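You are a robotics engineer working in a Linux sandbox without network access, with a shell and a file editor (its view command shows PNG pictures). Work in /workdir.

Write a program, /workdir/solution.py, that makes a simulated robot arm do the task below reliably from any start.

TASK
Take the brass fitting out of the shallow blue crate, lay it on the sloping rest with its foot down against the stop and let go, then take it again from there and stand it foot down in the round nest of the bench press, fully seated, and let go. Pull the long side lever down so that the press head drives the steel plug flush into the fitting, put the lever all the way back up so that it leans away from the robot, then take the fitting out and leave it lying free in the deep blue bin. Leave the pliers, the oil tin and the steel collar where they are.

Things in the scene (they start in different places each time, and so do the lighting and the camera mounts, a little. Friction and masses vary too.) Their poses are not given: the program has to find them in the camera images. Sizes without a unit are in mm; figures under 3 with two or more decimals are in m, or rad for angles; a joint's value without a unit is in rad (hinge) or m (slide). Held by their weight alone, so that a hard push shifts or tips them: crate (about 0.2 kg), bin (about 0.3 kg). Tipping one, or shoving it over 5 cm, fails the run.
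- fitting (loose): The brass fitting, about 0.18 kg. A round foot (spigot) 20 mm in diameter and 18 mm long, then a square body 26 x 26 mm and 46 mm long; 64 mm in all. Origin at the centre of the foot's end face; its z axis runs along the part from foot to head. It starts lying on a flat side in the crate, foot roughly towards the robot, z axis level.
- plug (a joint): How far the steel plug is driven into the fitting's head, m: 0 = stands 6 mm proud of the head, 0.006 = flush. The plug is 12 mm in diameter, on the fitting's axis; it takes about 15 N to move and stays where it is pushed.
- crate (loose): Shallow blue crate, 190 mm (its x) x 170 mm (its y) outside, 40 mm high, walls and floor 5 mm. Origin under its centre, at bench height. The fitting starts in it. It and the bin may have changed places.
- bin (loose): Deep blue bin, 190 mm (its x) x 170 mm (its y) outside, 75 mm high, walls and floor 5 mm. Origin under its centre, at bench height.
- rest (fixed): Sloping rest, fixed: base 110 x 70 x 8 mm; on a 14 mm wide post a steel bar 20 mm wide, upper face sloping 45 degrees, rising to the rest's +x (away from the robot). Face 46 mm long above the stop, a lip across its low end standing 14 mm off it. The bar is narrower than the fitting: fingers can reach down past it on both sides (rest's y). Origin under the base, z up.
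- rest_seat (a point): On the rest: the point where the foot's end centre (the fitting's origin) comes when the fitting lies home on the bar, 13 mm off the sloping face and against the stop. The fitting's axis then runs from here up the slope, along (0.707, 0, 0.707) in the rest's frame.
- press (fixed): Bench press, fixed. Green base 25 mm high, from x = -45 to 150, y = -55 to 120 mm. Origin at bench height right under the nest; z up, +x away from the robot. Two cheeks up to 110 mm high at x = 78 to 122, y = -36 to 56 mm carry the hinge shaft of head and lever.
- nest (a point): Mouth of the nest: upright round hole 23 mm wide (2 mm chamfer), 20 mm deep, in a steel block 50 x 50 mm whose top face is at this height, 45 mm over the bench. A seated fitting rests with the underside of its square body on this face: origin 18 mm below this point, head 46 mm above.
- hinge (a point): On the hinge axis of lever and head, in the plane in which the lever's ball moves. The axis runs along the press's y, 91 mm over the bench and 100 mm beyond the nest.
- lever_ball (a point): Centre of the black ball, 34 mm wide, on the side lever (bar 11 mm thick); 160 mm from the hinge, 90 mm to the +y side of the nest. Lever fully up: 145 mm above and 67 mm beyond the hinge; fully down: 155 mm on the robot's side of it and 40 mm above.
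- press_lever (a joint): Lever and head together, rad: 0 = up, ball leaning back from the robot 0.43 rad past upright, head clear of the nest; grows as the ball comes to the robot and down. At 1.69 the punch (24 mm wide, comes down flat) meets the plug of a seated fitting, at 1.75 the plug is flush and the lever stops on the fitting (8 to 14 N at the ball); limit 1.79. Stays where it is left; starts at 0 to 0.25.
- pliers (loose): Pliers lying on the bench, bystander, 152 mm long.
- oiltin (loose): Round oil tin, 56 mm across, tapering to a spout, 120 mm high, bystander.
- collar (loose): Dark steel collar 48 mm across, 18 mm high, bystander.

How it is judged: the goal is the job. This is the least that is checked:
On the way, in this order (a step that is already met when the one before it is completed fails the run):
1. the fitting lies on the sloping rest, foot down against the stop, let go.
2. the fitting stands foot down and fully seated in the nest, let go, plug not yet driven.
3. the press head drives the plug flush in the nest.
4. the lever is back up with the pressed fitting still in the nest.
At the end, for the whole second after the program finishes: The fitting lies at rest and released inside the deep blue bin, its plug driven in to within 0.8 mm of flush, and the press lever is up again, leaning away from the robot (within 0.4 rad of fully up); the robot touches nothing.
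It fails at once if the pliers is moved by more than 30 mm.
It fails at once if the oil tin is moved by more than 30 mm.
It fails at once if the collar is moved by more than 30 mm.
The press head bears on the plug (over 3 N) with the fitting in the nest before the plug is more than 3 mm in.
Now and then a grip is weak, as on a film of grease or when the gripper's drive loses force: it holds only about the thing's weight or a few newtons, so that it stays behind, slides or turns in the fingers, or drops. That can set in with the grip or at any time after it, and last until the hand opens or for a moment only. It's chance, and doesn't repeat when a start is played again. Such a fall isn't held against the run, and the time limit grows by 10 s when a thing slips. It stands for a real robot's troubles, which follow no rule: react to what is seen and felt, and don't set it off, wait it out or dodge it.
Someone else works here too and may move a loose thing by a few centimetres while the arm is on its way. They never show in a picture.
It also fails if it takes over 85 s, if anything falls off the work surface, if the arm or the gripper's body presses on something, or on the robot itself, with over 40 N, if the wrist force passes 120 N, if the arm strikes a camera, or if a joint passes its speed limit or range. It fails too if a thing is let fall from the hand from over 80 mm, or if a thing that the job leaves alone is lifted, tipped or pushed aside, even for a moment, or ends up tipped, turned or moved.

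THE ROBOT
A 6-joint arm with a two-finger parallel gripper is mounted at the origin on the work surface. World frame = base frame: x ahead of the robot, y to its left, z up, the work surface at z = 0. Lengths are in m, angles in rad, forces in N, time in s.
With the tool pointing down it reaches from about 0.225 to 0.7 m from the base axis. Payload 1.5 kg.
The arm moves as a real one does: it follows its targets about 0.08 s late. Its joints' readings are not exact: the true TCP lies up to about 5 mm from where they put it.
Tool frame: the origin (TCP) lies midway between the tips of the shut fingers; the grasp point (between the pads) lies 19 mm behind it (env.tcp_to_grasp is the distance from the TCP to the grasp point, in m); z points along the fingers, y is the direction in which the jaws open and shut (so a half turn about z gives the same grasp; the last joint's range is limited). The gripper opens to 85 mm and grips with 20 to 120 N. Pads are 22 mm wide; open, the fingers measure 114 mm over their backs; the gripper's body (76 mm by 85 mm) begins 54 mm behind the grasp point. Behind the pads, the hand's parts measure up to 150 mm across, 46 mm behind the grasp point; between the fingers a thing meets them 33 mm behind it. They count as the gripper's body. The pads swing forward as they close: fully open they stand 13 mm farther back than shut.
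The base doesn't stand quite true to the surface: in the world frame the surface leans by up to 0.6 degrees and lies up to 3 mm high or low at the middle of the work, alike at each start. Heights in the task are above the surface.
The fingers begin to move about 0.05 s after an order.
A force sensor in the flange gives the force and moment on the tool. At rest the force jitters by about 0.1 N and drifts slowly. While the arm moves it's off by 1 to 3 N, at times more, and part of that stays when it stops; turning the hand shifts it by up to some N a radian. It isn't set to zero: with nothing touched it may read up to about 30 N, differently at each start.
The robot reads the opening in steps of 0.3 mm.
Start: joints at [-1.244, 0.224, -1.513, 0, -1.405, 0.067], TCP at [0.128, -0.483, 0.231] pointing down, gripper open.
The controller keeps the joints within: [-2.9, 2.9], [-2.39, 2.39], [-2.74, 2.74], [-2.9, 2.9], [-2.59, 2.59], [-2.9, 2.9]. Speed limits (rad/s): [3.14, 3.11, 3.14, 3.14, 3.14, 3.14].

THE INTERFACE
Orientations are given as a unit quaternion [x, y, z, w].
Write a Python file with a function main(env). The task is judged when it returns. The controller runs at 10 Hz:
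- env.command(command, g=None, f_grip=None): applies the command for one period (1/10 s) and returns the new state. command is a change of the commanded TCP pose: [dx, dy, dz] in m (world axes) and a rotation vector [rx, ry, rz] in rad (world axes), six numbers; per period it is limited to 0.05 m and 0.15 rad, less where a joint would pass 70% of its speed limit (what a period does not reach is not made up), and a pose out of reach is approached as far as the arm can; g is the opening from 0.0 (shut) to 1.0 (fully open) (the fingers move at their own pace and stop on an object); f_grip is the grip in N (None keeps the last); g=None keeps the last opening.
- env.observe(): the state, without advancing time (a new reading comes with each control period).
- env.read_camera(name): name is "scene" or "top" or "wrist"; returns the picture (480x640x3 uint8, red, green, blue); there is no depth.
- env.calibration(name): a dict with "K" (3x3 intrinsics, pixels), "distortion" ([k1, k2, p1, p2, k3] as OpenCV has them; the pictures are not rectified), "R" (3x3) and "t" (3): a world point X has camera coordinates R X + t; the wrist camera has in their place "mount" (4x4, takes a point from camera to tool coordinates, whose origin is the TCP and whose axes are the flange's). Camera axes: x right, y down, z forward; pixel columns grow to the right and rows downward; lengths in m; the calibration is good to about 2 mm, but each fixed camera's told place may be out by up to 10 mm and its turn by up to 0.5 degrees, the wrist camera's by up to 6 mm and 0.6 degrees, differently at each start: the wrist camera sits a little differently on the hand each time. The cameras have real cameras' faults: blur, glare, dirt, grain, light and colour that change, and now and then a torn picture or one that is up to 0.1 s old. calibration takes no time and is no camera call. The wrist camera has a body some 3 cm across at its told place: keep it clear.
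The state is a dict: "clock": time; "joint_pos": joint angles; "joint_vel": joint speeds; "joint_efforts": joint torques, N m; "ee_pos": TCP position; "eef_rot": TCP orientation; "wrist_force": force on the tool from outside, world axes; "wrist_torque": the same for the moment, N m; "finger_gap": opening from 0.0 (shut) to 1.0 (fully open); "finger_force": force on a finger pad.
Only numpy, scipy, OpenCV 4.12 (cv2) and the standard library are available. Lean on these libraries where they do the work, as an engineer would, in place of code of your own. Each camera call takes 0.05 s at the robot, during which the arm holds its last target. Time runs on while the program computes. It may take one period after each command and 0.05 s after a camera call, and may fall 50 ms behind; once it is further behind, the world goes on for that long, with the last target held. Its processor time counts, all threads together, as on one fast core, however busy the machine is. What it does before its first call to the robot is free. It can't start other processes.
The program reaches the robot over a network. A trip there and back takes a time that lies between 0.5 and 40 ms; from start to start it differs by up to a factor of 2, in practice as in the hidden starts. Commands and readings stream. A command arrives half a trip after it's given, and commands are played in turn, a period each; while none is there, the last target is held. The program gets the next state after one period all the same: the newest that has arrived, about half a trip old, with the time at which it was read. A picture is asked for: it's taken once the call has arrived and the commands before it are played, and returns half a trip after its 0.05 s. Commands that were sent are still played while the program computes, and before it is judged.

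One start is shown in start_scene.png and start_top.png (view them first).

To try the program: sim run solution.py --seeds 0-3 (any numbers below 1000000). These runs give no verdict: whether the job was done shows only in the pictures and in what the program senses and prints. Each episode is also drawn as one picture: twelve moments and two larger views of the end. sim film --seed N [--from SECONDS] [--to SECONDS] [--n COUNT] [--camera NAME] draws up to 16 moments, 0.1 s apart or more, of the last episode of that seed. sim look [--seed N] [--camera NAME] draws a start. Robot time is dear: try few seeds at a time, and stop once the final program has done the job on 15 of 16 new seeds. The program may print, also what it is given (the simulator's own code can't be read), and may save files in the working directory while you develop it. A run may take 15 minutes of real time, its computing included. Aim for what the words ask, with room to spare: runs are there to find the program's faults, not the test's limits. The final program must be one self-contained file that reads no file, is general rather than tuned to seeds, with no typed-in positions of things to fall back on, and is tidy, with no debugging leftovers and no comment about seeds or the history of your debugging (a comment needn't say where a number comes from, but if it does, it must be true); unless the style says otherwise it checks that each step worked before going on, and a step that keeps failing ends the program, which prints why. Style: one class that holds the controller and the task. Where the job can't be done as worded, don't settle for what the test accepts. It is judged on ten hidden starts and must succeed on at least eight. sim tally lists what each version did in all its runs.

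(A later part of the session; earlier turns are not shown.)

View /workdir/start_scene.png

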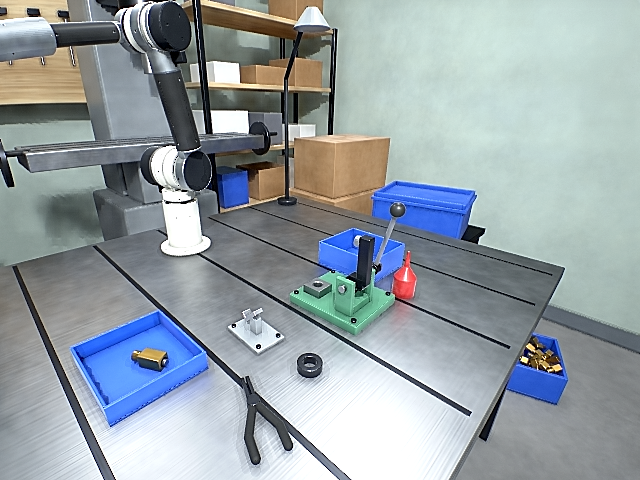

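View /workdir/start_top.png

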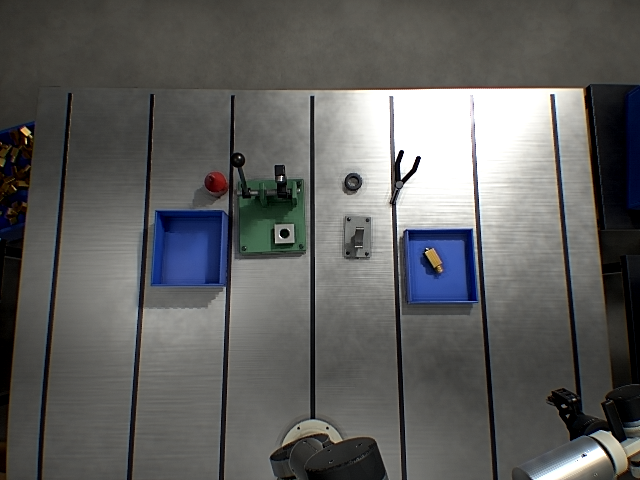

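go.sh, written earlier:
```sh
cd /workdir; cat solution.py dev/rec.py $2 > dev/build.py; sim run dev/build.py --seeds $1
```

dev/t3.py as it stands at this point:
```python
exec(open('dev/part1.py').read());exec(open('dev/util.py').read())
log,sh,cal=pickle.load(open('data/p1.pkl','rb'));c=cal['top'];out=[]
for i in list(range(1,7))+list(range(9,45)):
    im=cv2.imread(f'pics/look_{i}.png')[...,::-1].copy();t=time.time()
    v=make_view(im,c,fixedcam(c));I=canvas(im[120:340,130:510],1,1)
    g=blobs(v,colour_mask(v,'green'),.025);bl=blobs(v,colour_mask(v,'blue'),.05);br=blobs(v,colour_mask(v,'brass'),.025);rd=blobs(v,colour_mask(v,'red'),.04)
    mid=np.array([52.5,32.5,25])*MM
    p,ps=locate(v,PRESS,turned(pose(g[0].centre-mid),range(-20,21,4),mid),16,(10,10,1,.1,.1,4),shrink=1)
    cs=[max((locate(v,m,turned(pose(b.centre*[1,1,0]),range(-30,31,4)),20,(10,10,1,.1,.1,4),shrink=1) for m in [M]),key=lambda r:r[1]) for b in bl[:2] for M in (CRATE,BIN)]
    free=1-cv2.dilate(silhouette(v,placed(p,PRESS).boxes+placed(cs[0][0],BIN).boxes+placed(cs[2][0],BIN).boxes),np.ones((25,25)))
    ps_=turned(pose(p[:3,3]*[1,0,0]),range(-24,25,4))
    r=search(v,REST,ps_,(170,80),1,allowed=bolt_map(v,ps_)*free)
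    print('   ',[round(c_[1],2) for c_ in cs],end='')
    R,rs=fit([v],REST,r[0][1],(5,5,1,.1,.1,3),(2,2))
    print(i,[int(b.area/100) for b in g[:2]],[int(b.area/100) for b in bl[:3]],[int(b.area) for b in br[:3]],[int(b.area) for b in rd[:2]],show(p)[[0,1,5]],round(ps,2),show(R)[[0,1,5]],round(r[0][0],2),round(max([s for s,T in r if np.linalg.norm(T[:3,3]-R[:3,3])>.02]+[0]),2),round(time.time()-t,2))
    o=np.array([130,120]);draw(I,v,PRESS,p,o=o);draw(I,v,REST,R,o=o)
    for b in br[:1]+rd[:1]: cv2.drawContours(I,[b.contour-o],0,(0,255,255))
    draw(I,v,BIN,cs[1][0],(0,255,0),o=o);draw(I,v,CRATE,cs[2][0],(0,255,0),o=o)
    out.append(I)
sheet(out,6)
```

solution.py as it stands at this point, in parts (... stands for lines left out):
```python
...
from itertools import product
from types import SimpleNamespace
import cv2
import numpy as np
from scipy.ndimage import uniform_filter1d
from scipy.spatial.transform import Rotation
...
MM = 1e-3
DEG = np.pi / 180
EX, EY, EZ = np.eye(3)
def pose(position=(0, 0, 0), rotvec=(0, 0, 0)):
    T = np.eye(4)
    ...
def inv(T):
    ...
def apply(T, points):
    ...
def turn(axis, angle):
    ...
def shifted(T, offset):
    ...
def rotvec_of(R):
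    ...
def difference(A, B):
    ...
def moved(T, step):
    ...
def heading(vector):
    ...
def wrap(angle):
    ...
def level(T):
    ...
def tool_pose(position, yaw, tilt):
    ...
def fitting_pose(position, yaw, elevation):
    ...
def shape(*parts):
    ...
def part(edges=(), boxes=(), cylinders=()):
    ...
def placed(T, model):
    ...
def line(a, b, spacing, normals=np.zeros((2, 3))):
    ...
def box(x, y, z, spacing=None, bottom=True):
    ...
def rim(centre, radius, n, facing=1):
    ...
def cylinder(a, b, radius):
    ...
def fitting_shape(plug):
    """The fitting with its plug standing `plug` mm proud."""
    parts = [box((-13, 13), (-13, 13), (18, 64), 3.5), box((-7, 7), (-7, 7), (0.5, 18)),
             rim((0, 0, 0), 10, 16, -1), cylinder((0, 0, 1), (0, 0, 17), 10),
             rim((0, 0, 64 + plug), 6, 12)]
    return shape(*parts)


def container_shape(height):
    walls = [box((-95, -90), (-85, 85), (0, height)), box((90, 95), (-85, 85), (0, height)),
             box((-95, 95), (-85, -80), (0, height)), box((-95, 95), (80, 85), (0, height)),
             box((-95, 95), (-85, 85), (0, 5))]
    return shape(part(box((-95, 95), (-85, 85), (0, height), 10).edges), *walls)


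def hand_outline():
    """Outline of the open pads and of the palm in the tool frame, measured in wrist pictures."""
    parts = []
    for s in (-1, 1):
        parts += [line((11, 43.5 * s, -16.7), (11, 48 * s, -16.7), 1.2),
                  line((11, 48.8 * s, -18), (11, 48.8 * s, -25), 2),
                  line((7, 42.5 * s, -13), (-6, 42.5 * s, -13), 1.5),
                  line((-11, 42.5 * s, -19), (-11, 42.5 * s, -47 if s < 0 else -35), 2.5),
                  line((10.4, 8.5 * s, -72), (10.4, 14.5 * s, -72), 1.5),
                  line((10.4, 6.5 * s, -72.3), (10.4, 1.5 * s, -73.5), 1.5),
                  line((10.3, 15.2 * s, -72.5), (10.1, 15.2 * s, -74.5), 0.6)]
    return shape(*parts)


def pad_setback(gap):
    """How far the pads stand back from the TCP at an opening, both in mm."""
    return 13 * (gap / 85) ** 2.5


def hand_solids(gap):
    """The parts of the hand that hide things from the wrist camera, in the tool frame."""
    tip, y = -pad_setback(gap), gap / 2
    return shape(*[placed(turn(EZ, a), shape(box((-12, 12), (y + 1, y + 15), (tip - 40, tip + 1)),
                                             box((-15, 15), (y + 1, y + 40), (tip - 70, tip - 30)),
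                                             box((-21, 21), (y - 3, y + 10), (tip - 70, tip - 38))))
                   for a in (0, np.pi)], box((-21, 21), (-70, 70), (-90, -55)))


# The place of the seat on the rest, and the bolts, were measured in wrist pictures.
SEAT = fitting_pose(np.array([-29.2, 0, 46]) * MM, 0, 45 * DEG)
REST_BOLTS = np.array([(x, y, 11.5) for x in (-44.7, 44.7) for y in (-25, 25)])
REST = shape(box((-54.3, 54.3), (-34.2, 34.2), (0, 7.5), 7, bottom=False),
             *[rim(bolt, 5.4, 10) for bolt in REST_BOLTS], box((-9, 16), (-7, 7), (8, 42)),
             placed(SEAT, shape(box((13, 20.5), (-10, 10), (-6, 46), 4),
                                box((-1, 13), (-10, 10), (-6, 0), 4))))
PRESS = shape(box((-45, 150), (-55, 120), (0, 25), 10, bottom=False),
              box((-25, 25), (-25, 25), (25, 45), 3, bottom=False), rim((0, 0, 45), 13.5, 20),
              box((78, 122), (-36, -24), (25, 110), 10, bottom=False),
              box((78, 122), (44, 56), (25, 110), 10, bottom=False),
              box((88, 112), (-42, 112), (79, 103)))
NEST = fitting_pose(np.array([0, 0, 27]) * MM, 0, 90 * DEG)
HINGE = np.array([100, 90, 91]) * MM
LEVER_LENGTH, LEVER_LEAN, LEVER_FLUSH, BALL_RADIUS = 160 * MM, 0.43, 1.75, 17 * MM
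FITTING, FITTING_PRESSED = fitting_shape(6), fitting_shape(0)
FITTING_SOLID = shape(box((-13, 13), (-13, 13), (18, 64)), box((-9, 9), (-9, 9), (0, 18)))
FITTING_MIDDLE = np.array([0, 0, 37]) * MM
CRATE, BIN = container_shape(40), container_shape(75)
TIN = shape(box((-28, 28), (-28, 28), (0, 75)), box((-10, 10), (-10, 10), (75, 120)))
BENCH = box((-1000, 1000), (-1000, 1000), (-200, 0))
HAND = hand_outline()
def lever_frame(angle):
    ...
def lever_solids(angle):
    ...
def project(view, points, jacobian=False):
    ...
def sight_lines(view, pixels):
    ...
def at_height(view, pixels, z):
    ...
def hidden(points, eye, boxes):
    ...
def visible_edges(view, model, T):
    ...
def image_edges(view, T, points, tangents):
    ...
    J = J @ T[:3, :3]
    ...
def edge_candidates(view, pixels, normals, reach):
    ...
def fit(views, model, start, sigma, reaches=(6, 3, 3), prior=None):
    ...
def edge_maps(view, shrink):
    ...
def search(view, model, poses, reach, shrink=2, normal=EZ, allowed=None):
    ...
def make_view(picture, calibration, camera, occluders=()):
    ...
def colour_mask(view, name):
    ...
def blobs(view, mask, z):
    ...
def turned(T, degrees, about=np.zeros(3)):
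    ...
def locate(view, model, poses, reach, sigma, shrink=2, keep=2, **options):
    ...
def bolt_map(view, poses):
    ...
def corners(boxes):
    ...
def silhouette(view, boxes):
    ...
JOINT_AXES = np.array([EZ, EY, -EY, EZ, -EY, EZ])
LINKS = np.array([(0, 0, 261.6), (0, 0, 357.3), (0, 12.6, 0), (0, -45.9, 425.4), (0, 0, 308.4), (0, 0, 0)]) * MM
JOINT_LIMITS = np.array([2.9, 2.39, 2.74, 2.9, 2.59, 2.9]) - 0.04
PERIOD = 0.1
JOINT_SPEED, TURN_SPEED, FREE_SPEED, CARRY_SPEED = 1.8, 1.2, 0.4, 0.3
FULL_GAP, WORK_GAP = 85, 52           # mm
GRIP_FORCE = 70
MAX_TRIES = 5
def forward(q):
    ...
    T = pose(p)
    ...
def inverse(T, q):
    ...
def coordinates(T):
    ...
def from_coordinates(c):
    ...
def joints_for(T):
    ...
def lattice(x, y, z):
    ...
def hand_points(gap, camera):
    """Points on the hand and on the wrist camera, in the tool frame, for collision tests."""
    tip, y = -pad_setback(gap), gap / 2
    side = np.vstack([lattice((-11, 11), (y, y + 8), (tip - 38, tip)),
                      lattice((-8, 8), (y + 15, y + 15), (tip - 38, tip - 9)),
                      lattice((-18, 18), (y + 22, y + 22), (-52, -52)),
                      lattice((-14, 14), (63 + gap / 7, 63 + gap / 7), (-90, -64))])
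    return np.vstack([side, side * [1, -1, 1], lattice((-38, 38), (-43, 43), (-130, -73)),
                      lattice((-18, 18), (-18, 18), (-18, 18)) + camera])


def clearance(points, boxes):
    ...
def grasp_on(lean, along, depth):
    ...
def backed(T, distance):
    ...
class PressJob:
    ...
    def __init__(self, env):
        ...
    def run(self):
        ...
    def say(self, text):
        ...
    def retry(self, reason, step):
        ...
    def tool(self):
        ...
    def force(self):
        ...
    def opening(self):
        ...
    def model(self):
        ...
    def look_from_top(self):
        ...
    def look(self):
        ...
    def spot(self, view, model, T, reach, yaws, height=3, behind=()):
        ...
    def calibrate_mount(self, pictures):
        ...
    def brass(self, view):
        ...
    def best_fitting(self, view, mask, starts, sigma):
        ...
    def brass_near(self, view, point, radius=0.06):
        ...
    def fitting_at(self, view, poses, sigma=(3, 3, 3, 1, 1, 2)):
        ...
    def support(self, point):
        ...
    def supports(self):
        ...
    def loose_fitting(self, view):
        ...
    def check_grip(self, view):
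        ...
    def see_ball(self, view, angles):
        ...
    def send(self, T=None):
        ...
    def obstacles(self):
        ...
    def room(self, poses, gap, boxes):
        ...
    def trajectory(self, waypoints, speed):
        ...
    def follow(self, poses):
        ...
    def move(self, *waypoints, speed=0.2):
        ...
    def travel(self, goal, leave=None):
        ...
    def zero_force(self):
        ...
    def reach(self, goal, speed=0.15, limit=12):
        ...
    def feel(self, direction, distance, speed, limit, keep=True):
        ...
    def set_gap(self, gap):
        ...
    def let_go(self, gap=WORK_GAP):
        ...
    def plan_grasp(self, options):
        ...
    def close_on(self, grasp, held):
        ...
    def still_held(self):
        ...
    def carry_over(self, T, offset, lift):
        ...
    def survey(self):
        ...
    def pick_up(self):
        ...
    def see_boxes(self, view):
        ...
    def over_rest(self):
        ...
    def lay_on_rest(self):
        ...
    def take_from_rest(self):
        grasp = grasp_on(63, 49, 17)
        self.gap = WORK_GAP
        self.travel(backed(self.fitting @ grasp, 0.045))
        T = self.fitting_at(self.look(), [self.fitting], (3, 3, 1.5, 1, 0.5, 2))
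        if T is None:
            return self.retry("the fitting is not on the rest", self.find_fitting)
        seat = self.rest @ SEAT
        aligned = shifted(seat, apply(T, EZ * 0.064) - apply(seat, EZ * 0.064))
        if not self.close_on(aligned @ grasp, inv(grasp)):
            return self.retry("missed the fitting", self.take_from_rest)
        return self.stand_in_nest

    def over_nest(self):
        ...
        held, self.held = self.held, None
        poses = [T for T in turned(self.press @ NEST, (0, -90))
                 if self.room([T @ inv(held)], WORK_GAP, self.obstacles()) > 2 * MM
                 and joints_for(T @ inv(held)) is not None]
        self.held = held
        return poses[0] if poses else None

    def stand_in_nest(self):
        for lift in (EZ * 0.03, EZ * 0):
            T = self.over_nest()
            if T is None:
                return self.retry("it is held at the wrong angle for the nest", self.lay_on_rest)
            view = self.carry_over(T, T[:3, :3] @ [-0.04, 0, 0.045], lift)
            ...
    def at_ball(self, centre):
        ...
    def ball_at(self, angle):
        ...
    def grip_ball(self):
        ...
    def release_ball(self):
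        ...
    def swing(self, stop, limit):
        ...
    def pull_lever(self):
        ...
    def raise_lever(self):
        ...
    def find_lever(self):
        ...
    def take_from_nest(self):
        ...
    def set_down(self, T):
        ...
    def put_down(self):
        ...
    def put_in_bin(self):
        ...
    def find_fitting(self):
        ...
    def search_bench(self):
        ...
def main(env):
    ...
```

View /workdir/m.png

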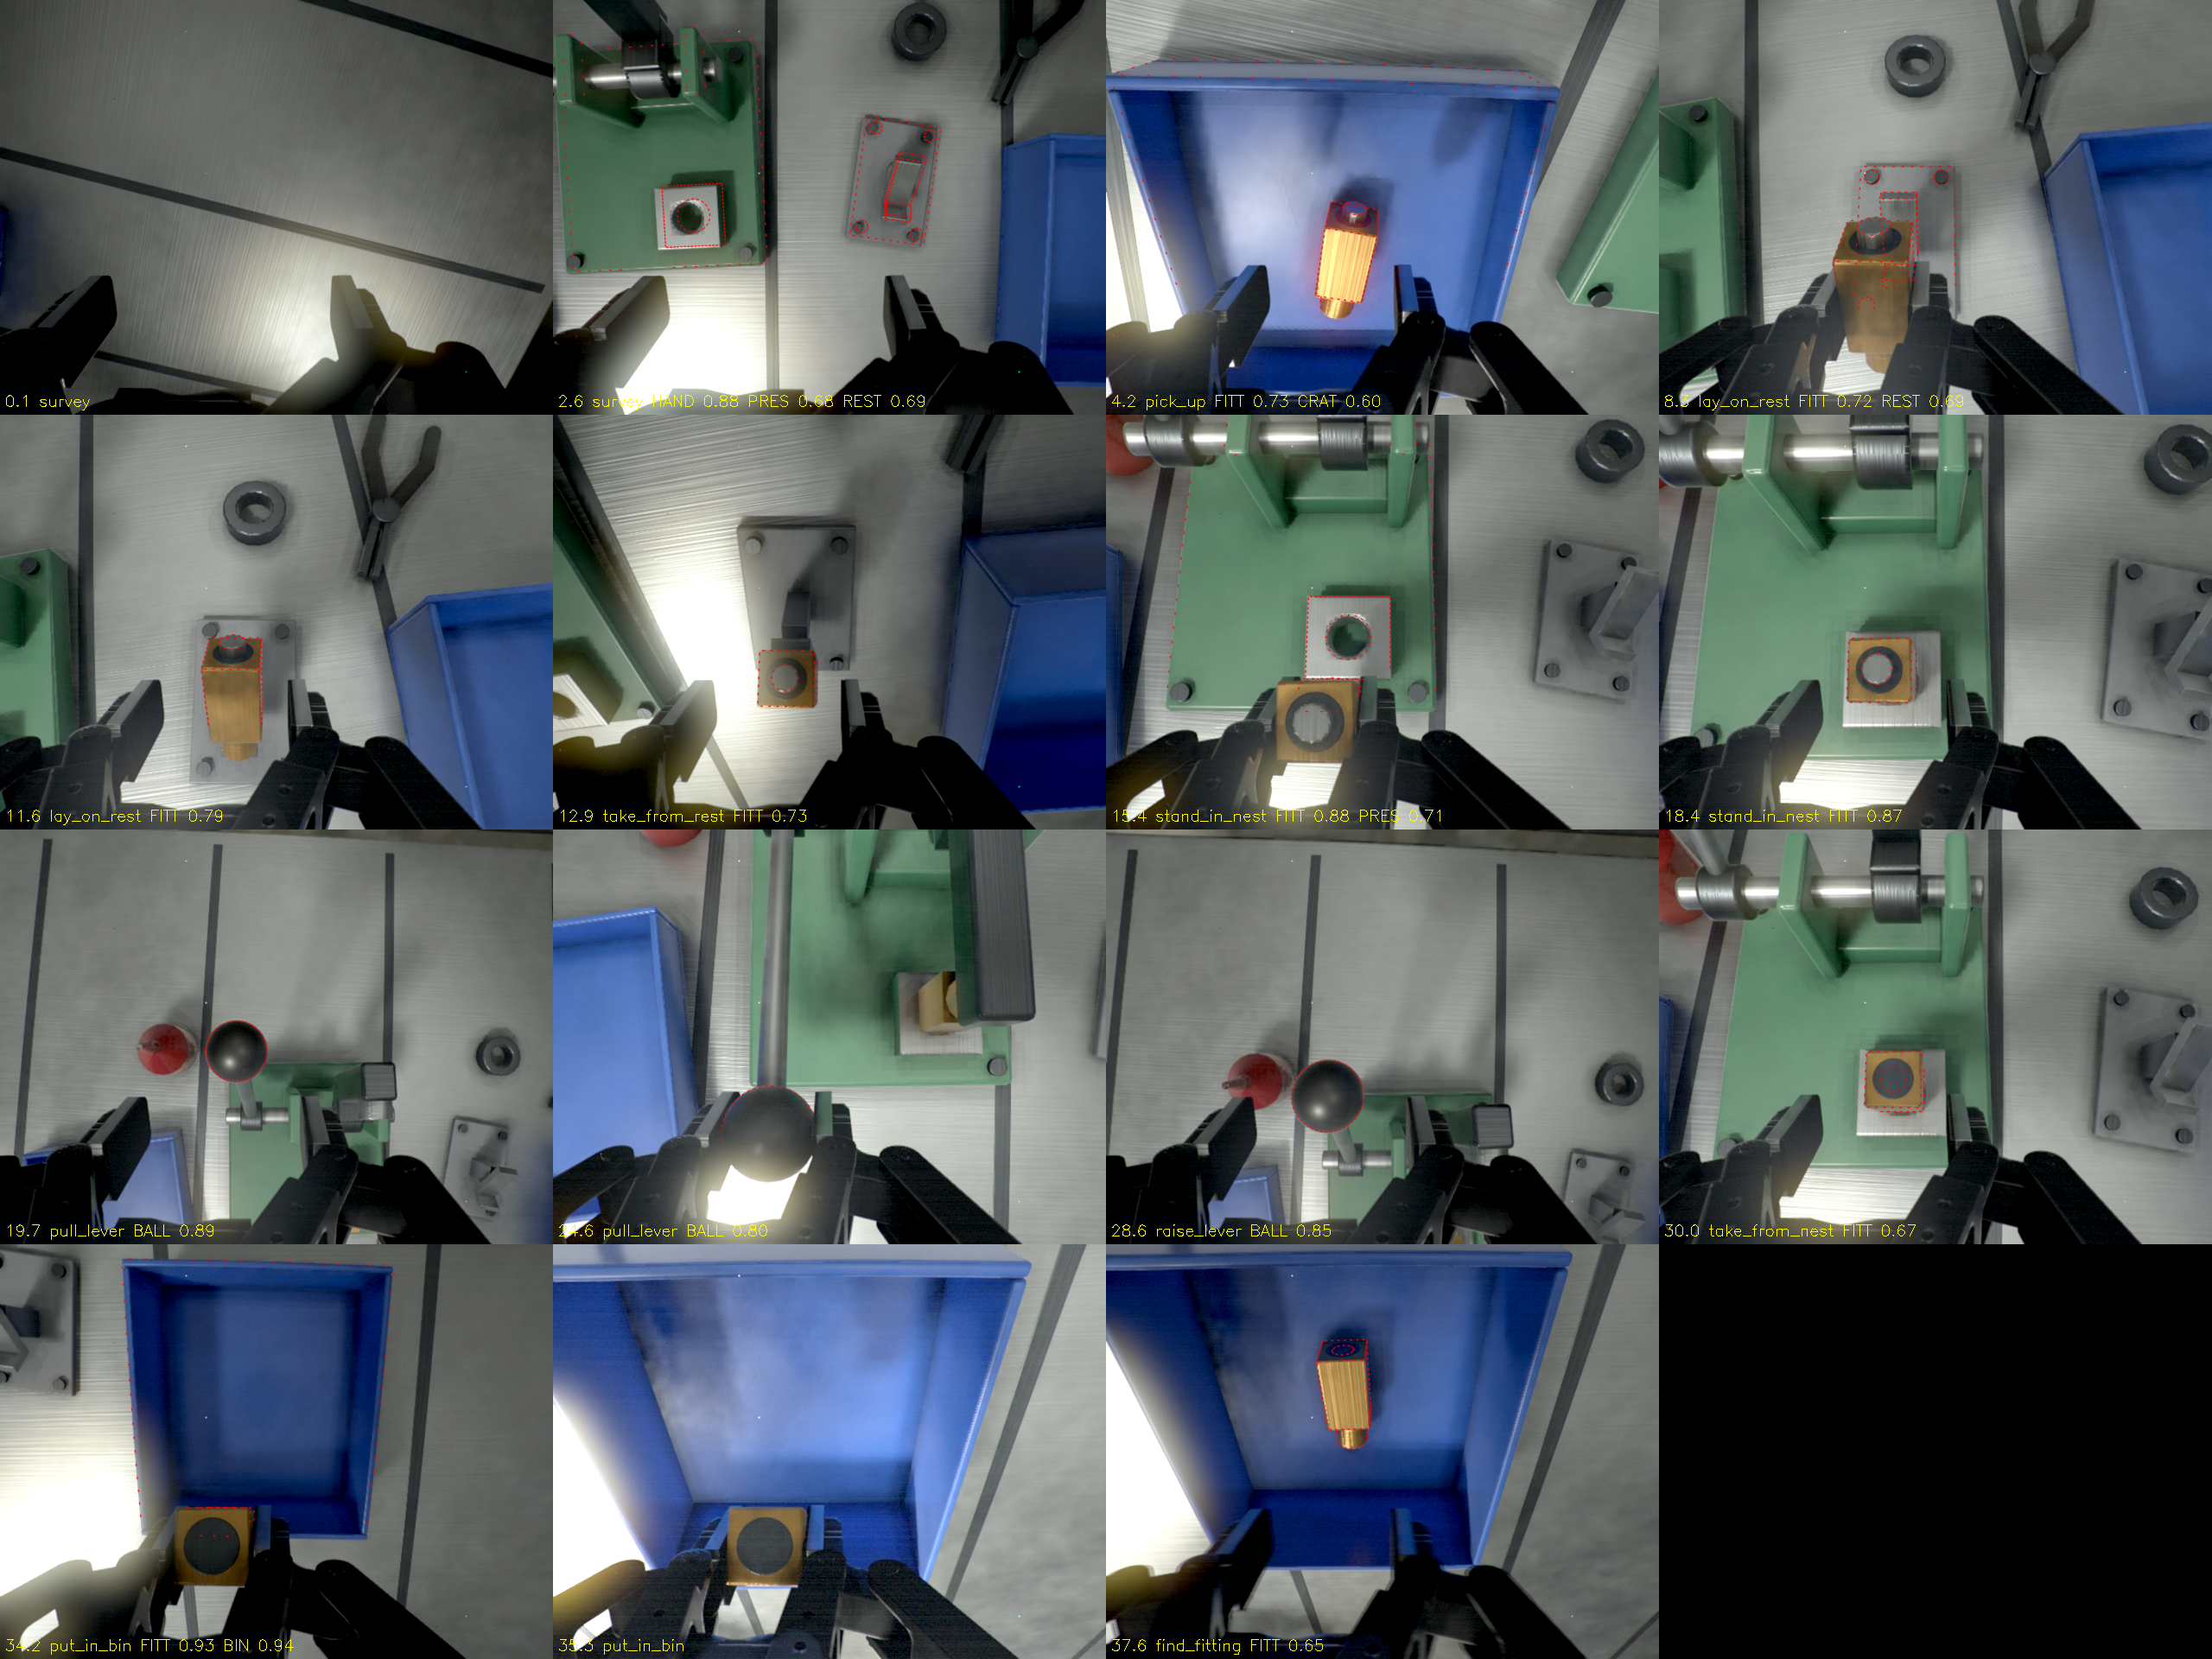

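```bash
cd /workdir; cat > dev/touch.py <<'E'

def _touch(self):
    np.set_printoptions(precision=1,suppress=True)
    print('mount corr',(self.mount[:3,3]-self.calibration['wrist']['mount'][:3,3])*1e3)
    P=lambda x,y,z,t=0: self.press@tool_pose(np.array([x,y,z])*MM,0,t*DEG)
    self.travel(P(-40,0,95,15))
    self.press,s=self.spot(self.look(),PRESS,self.press,14,(0,),6);print('press',self.press[:3,3]*1e3,s)
    self.set_gap(0)
    def probe(start,d):
        self.reach(start);self.send();self.zero_force()
        for i in range(60):
            self.send(shifted(self.target,self.press[:3,:3]@d*.4*MM))
            if -self.force@d>2.5: break
        p=apply(inv(self.press),self.tool[:3,3])*1e3;self.move(start);return p
    print('top, expect z',45+11*np.sin(15*DEG),probe(P(-15,18,56,15),-EZ))
    self.move(P(-50,0,56,15))
    print('front, expect x',-25-11*np.cos(15*DEG),probe(P(-43,0,37,15),EX))
    self.move(P(-50,0,60,15),P(0,45,60,15))
    print('left',probe(P(0,40,39,15),-EY))
    self.move(P(0,45,62,15),P(0,-45,62,15))
    print('right',probe(P(0,-40,39,15),EY))
    self.move(P(0,-45,80,15))
PressJob.pick_up=_touch
E
bash dev/go.sh 2-3 dev/touch.py
```

```text
seed 2: ran (18.02 s, 0.36 s of it while the program computed)
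  peaks (forces smoothed over 0.04 s; joint_speed as a share of its limit): {'wrist_N': 11.65, 'joint_speed': 0.31}
  printed:
      0.0 s  survey
      2.6 s  _touch
    mount corr [ 4.1 -1.   1.8]
    press [522.3  68.4  -6.5] 0.6479427379082543
    top, expect z 47.847009496127725 [-15.8  18.4  54. ]
    front, expect x -35.625184089179754 [-33.7  -0.2  37.8]
    left [ 0.  39.2 39. ]
    right [ -0.2 -37.6  39.4]
     16.7 s  done: the pressed fitting lies in the bin
    log 1 16555
seed 3: ran (18.12 s, 0.36 s of it while the program computed)
  peaks (forces smoothed over 0.04 s; joint_speed as a share of its limit): {'wrist_N': 14.84, 'joint_speed': 0.4}; upsets: ['bin was moved 25 mm at 1.3 s']
  printed:
      0.0 s  survey
      2.5 s  _touch
    mount corr [-0.9 -1.2  4.8]
    press [520.5  79.   -6.7] 0.6440537826115994
    top, expect z 47.847009496127725 [-15.6  18.1  54.3]
    front, expect x -35.625184089179754 [-33.6   0.1  37.7]
    left [-0.3 37.7 38.3]
    right [ -0.2 -39.2  39.3]
     16.8 s  done: the pressed fitting lies in the bin
    log 2 3897
seed 2 drawn, picture: /workdir/pics/film_5_2.png
seed 3 drawn, picture: /workdir/pics/film_5_3.png
2 run
```

```bash
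cd /workdir; cat > dev/t4.py <<'E'
__name__='x';exec(open('dev/v.py').read())
log,shots,cal=load(0)
for s in shots:
    if s['cam']!='wrist':continue
    E=tpose(s['st']);j=s['job']
    for nm in dict.fromkeys(f[0] for f in s['fits']):
        _,T,sc=max((f for f in s['fits'] if f[0]==nm),key=lambda f:f[2])
        print(round(s['st']['clock'],1),s['step'],nm,show(T),round(sc,2),'in hand',show(inv(E)@T) if j['held'] is not None and 'FIT' in nm else '',show(j['held']) if j['held'] is not None and 'FIT' in nm else '')
s=[s for s in shots if s['step']=='stand_in_nest']
j=s[1]['job'];v=wview(s[0],cal);v.occluders=[]
F2=shape(FITTING,rim((0,0,64),9.3,20))
for r in (9,9.3,9.5,10):
  T,sc=fit([v],shape(FITTING,rim((0,0,64),r,20)),tpose(s[0]['st'])@s[0]['job']['held'],(3,3,10,.3,.3,.3),(6,4,3,3));h=inv(tpose(s[0]['st']))@T;print(r,show(h),sc,show(j['press']@NEST@inv(h)))
v=wview(s[1],cal);print(show(fit([v],F2,j['press']@NEST,(3,3,10,.3,.3,3),(6,4,3,3))[0]),show(fit([v],PRESS,j['press'],(3,3,10,.3,.3,3),(6,4,3,3))[0]))
E
python3 dev/t4.py
```

```text
2.6 survey HAND [-1.6 -3.6 -3.   0.1  0.2 -0.1] 0.88 in hand  
2.6 survey PRESS [508.1  64.4  -4.8  -0.1   0.1   2.8] 0.68 in hand  
2.6 survey REST [ 537.5 -106.6   -5.5    0.     0.1   -8.3] 0.69 in hand  
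4.2 pick_up FITTING [417.8 311.5  13.7  -0.6  90.2   0.4] 0.73 in hand  
4.2 pick_up CRATE [460.1 315.2  -5.4  -0.    0.2   9.8] 0.6 in hand  
8.3 lay_on_rest FITTING [475.6 -95.2  76.5   3.3  45.3  -7.8] 0.72 in hand [ -38.7   -1.1    3.8 -141.6   -0.1 -111. ] [ -40.8   -0.     4.2 -141.8    0.  -110.8]
8.3 lay_on_rest REST [ 539.5 -106.3   -6.     0.1    0.    -8.4] 0.69 in hand  
11.6 lay_on_rest FITTING [ 510.3 -101.9   37.4    3.7   45.5   -7.6] 0.79 in hand  
12.9 take_from_rest FITTING [ 502.7 -101.1   37.3    3.3   45.6   -8. ] 0.73 in hand  
15.4 stand_in_nest FITTING [423.4  62.4 123.4  -3.1 126.2   1.4] 0.88 in hand [ -36.7   -2.   -42.3  -41.6   -0.2 -175.1] [ -22.2   -0.    26.7 -175.     0.   -42. ]
15.4 stand_in_nest PRESS [509.1  63.5  -4.3  -0.    0.    2.6] 0.71 in hand  
18.4 stand_in_nest FITTING [510.8  64.8  21.6   0.6   0.1   2.5] 0.87 in hand  
19.7 pull_lever BALL [661.  160.9 233.4   5.9   1.5   0. ] 0.89 in hand  
24.6 pull_lever BALL [449.5 149.2 131.1   9.4  10.3  -0. ] 0.8 in hand  
28.6 raise_lever BALL [670.9 162.1 231.2   7.6   9.8   0. ] 0.85 in hand  
30.0 take_from_nest FITTING_PRESSED [510.9  63.7  22.6   0.3   0.3   2.6] 0.67 in hand  
34.2 put_in_bin FITTING_PRESSED [ 395.1 -284.8  201.5    0.5  115.    -0.3] 0.93 in hand [ -50.9   -1.9  -24.6  -96.4    0.  -152. ] [ -25.    -0.    26.3 -173.9    0.   -46.6]
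34.2 put_in_bin BIN [ 474.4 -294.7   -6.2   -0.     0.1   -2.1] 0.94 in hand  
37.6 find_fitting FITTING_PRESSED [ 441.3 -294.4   10.9    0.2   90.5   -0.3] 0.65 in hand  
9 [ -18.1    0.    20.  -175.     0.   -42. ] 0.5177048288580849 [ 516.1   63.9   48.8 -174.5   -3.9  -41.9]
9.3 [ -19.2   -0.4   21.2 -175.     0.   -42. ] 0.5992220234180581 [ 516.6   63.5   50.3 -174.4   -3.9  -41.9]
9.5 [-19.8  -0.6  22.  175.    0.   42. ] 0.654004878971116 [ 516.8   63.2   51.3 -174.4   -4.   -41.9]
10 [ -22.4   -1.7   26.  -175.     0.   -42. ] 0.7336610981729829 [ 517.3   62.2   56.1 -174.5   -3.9  -41.9]
[510.9  64.1  22.5   0.    0.    2.3] [508.6  63.5  -4.8   0.2   0.    3.2]
```

```bash
cd /workdir; python3 - <<'E'
s=open('solution.py').read()
a=s.index("def hand_outline");b=s.index("def pad_setback")
import numpy as np
f=lambda x,y,z:(round(x*1.04,1),round(y*1.04,1),round((z+13)*1.04-13,1))
for p in [(11,43.5,-16.7),(11,48,-16.7),(11,48.8,-18),(11,48.8,-25),(7,42.5,-13),(-6,42.5,-13),(-11,42.5,-19),(-11,42.5,-47),(-11,42.5,-35),(10.4,8.5,-72),(10.4,14.5,-72),(10.4,6.5,-72.3),(10.4,1.5,-73.5),(10.3,15.2,-72.5),(10.1,15.2,-74.5)]:print(f(*p))
s=s[:a]+'''def hand_outline():
    """Outline of the open pads and of the palm in the tool frame, measured in wrist pictures
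    and scaled so that seen and touched distances agree."""
    parts = []
    for s in (-1, 1):
        parts += [line((11.4, 45.2 * s, -16.8), (11.4, 49.9 * s, -16.8), 1.2),
                  line((11.4, 50.8 * s, -18.2), (11.4, 50.8 * s, -25.5), 2),
                  line((7.3, 44.2 * s, -13), (-6.2, 44.2 * s, -13), 1.5),
                  line((-11.4, 44.2 * s, -19.2), (-11.4, 44.2 * s, -48 if s < 0 else -36), 2.5),
                  line((10.8, 8.8 * s, -74.4), (10.8, 15.1 * s, -74.4), 1.5),
                  line((10.8, 6.8 * s, -74.7), (10.8, 1.6 * s, -75.9), 1.5),
                  line((10.7, 15.8 * s, -74.9), (10.5, 15.8 * s, -77), 0.6)]
    return shape(*parts)


'''+s[b:]
a=s.index("    tip, y = -pad_setback(gap), gap / 2\n    return shape(*[placed(turn");b=s.index("# The place of the seat")
s=s[:a]+'''    tip, y = -pad_setback(gap), gap / 2 + 1.5
    knuckle = pose(np.array([0, 13, -90]) * MM, -EX * np.arcsin((gap - 11) / 114))
    finger = shape(box((-12, 12), (y, y + 15), (tip - 40, tip - 1)),
                   box((-15, 15), (y + 2, y + 40), (tip - 70, tip - 36)),
                   placed(knuckle, box((-20, 20), (-3, 6), (0, 42))))
    return shape(finger, placed(turn(EZ, np.pi), finger), box((-12, 12), (-70, 70), (-110, -73)))


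'''+s[b:]
s=s.replace("rim((0, 0, 64 + plug), 6, 12)]\n    return shape(*parts)","rim((0, 0, 64), 9.8, 20)]\n    return shape(*parts, *([rim((0, 0, 64 + plug), 6, 12)] if plug else []))")
open('solution.py','w').write(s)
E
cat > dev/t5.py <<'E'
__name__='x';exec(open('dev/v.py').read())
log,sh,cal=pickle.load(open('data/p1.pkl','rb'));c=cal['wrist']
W={s[0]:s for s in sh if s[1]=='wrist'}
vs=[make_view(s[2],c,c['mount']) for s in W.values() if s[3]['finger_gap']>.99]
T,sc=locate(vs[3],HAND,[pose(c['mount'][:3,2]*d*MM) for d in(-6,-3,0,3,6)],30,(5,5,5,.4,.4,.4),normal=c['mount'][:3,2])
T,sc=fit(vs,HAND,T,(5,5,5,.4,.4,.4),prior=np.eye(4));mount=inv(T)@c['mount'];print(show(mount),sc)
names=['rest0','rest25','rest45','restL','restR','restY','g03','g0','nest25','nest45']
V=[make_view(W[n][2],c,tpose(W[n][3])@mount,placed(tpose(W[n][3]),hand_solids(W[n][3]['finger_gap']*85)).boxes) for n in names]
for n,v in zip(names,V):
    print(n,show(locate(v,REST,[pose((.5385,-.107,0),EZ*-8.5*DEG)],14,(8,8,6,.3,.3,4))[0]),show(locate(v,PRESS,[pose((.508,.063,0),EZ*2.5*DEG)],14,(8,8,6,.3,.3,4))[0]))
log,shots,cal=load(0);out=[]
for s in shots[5:]:
    s['job']['mount']=mount;v=wview(s,cal);E=tpose(s['st']);j=s['job']
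    I=canvas(s['im']);m=silhouette(v,v.occluders);cv2.drawContours(I,cv2.findContours(m,0,1)[0],-1,(0,255,0))
    if j['held'] is not None:
        M=FITTING_PRESSED if j['pressed'] else FITTING
        for sy in(.3,4):
          T,sc=locate(v,M,[E@j['held']@pose(EZ*d*MM) for d in(-4,0,4)],(6,20),(4,sy,6,.3,.5,.3),normal=E[:3,2]);print(s['step'],show(inv(E)@T),show(j['held']),sc)
        draw(I,v,M,T)
    elif s['step'] in('lay_on_rest','take_from_rest'):
        T,sc=locate(v,FITTING,[shifted(j['rest'],EZ*.005)@SEAT],20,(5,5,6,.3,.5,.3));R,_=locate(v,REST,[shifted(j['rest'],EZ*.005)],20,(5,5,5,.3,.3,2));print(s['step'],show(T),show(R),show(inv(R)@T));draw(I,v,FITTING,T)
    out.append(I[200:,100:500])
sheet([cv2.resize(o,None,fx=1.5,fy=1.5) for o in [out[i] for i in(0,1,2,3,4,7,10)]+[cv2.resize(cv2.drawContours(canvas(W['nest25'][2]),cv2.findContours(silhouette(V[8],V[8].occluders),0,1)[0],-1,(0,255,0))[200:],(400,280))]],3)
E
python3 dev/t5.py
```

View /workdir/m.png

```text
(11.4, 45.2, -16.8)
(11.4, 49.9, -16.8)
(11.4, 50.8, -18.2)
(11.4, 50.8, -25.5)
(7.3, 44.2, -13.0)
(-6.2, 44.2, -13.0)
(-11.4, 44.2, -19.2)
(-11.4, 44.2, -48.4)
(-11.4, 44.2, -35.9)
(10.8, 8.8, -74.4)
(10.8, 15.1, -74.4)
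(10.8, 6.8, -74.7)
(10.8, 1.6, -75.9)
(10.7, 15.8, -74.9)
(10.5, 15.8, -77.0)
[  76.9   21.8 -144.8  -13.2  -12.9   89.5] 0.8899245394900028
rest0 [ 540.6 -107.2    2.4    0.3    0.2   -8.3] [507.8  71.6  -8.    0.    0.    2.2]
rest25 [ 538.6 -107.2   -0.3    0.1    0.    -8.3] [509.6  68.1  -3.4   0.   -0.    2.8]
rest45 [ 538.4 -106.6    0.8    0.1    0.    -8.2] [511.9  70.5  -5.    0.    0.    2.7]
restL [ 540.4 -108.6    0.3    0.3    0.3   -8.5] [510.   65.5   0.2   0.3   0.1   1. ]
restR [ 541.  -105.7    1.9   -0.     0.1   -8.5] [508.   63.    0.    0.    0.    2.5]
restY [ 540.4 -106.5   -0.     0.     0.    -8.2] [511.8  64.1   2.3  -0.   -0.    2.6]
g03 [ 539.9 -107.6   -2.5    0.     0.    -8.2] [510.2  63.6   2.2   0.1  -0.    3.1]
g0 [ 538.5 -107.9    0.9    0.     0.1   -8.3] [509.9  62.2   1.2  -0.    0.1   2.6]
nest25 [ 537.6 -106.9    1.7    0.    -0.    -8.1] [509.2  62.9   1.1   0.1   0.1   2.4]
nest45 [ 536.6 -107.5    2.1   -0.    -0.1   -8.2] [508.7  62.3   1.6   0.2   0.1   2.6]
lay_on_rest [ -36.5   -1.     0.8 -141.6   -0.4 -110.9] [ -40.8   -0.     4.2 -141.8    0.  -110.8] 0.6360015339221362
lay_on_rest [ -35.5   -0.    -2.6 -141.4   -0.  -111.4] [ -40.8   -0.     4.2 -141.8    0.  -110.8] 0.7020081507787738
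lay_on_rest [ 510.3 -103.    43.1    3.4   45.3   -7.9] [ 540.  -108.4    3.1    0.3    0.    -8.5] [-30.2   1.2  40.   -0.3  45.4   0.1]
take_from_rest [ 509.2 -103.1   42.6    3.4   44.9   -7.9] [ 543.  -108.7    4.5    0.2   -0.    -8.1] [-34.2   1.   38.1  -0.   45.   -0.3]
stand_in_nest [ -19.2   -1.    20.3 -174.8   -0.1  -42.1] [ -22.2   -0.    26.7 -175.     0.   -42. ] 0.7439152759931382
stand_in_nest [-18.5  -0.4  19.3 175.    0.   42.1] [ -22.2   -0.    26.7 -175.     0.   -42. ] 0.7661858448892482
put_in_bin [-22.2  -0.1  22.7 173.7  -0.   46.6] [ -25.    -0.    26.3 -173.9    0.   -46.6] 0.8128563818829276
put_in_bin [-22.5  -0.4  23.3 173.9   0.   46.6] [ -25.    -0.    26.3 -173.9    0.   -46.6] 0.82629608691042
put_in_bin [ -22.5   -0.5   23.7 -173.8   -0.   -46.6] [-24.1   0.   25.7 173.8  -0.1  46.6] 0.8073377788689635
put_in_bin [-22.2  -0.2  23.  173.8  -0.   46.6] [-24.1   0.   25.7 173.8  -0.1  46.6] 0.8013003218588495
```

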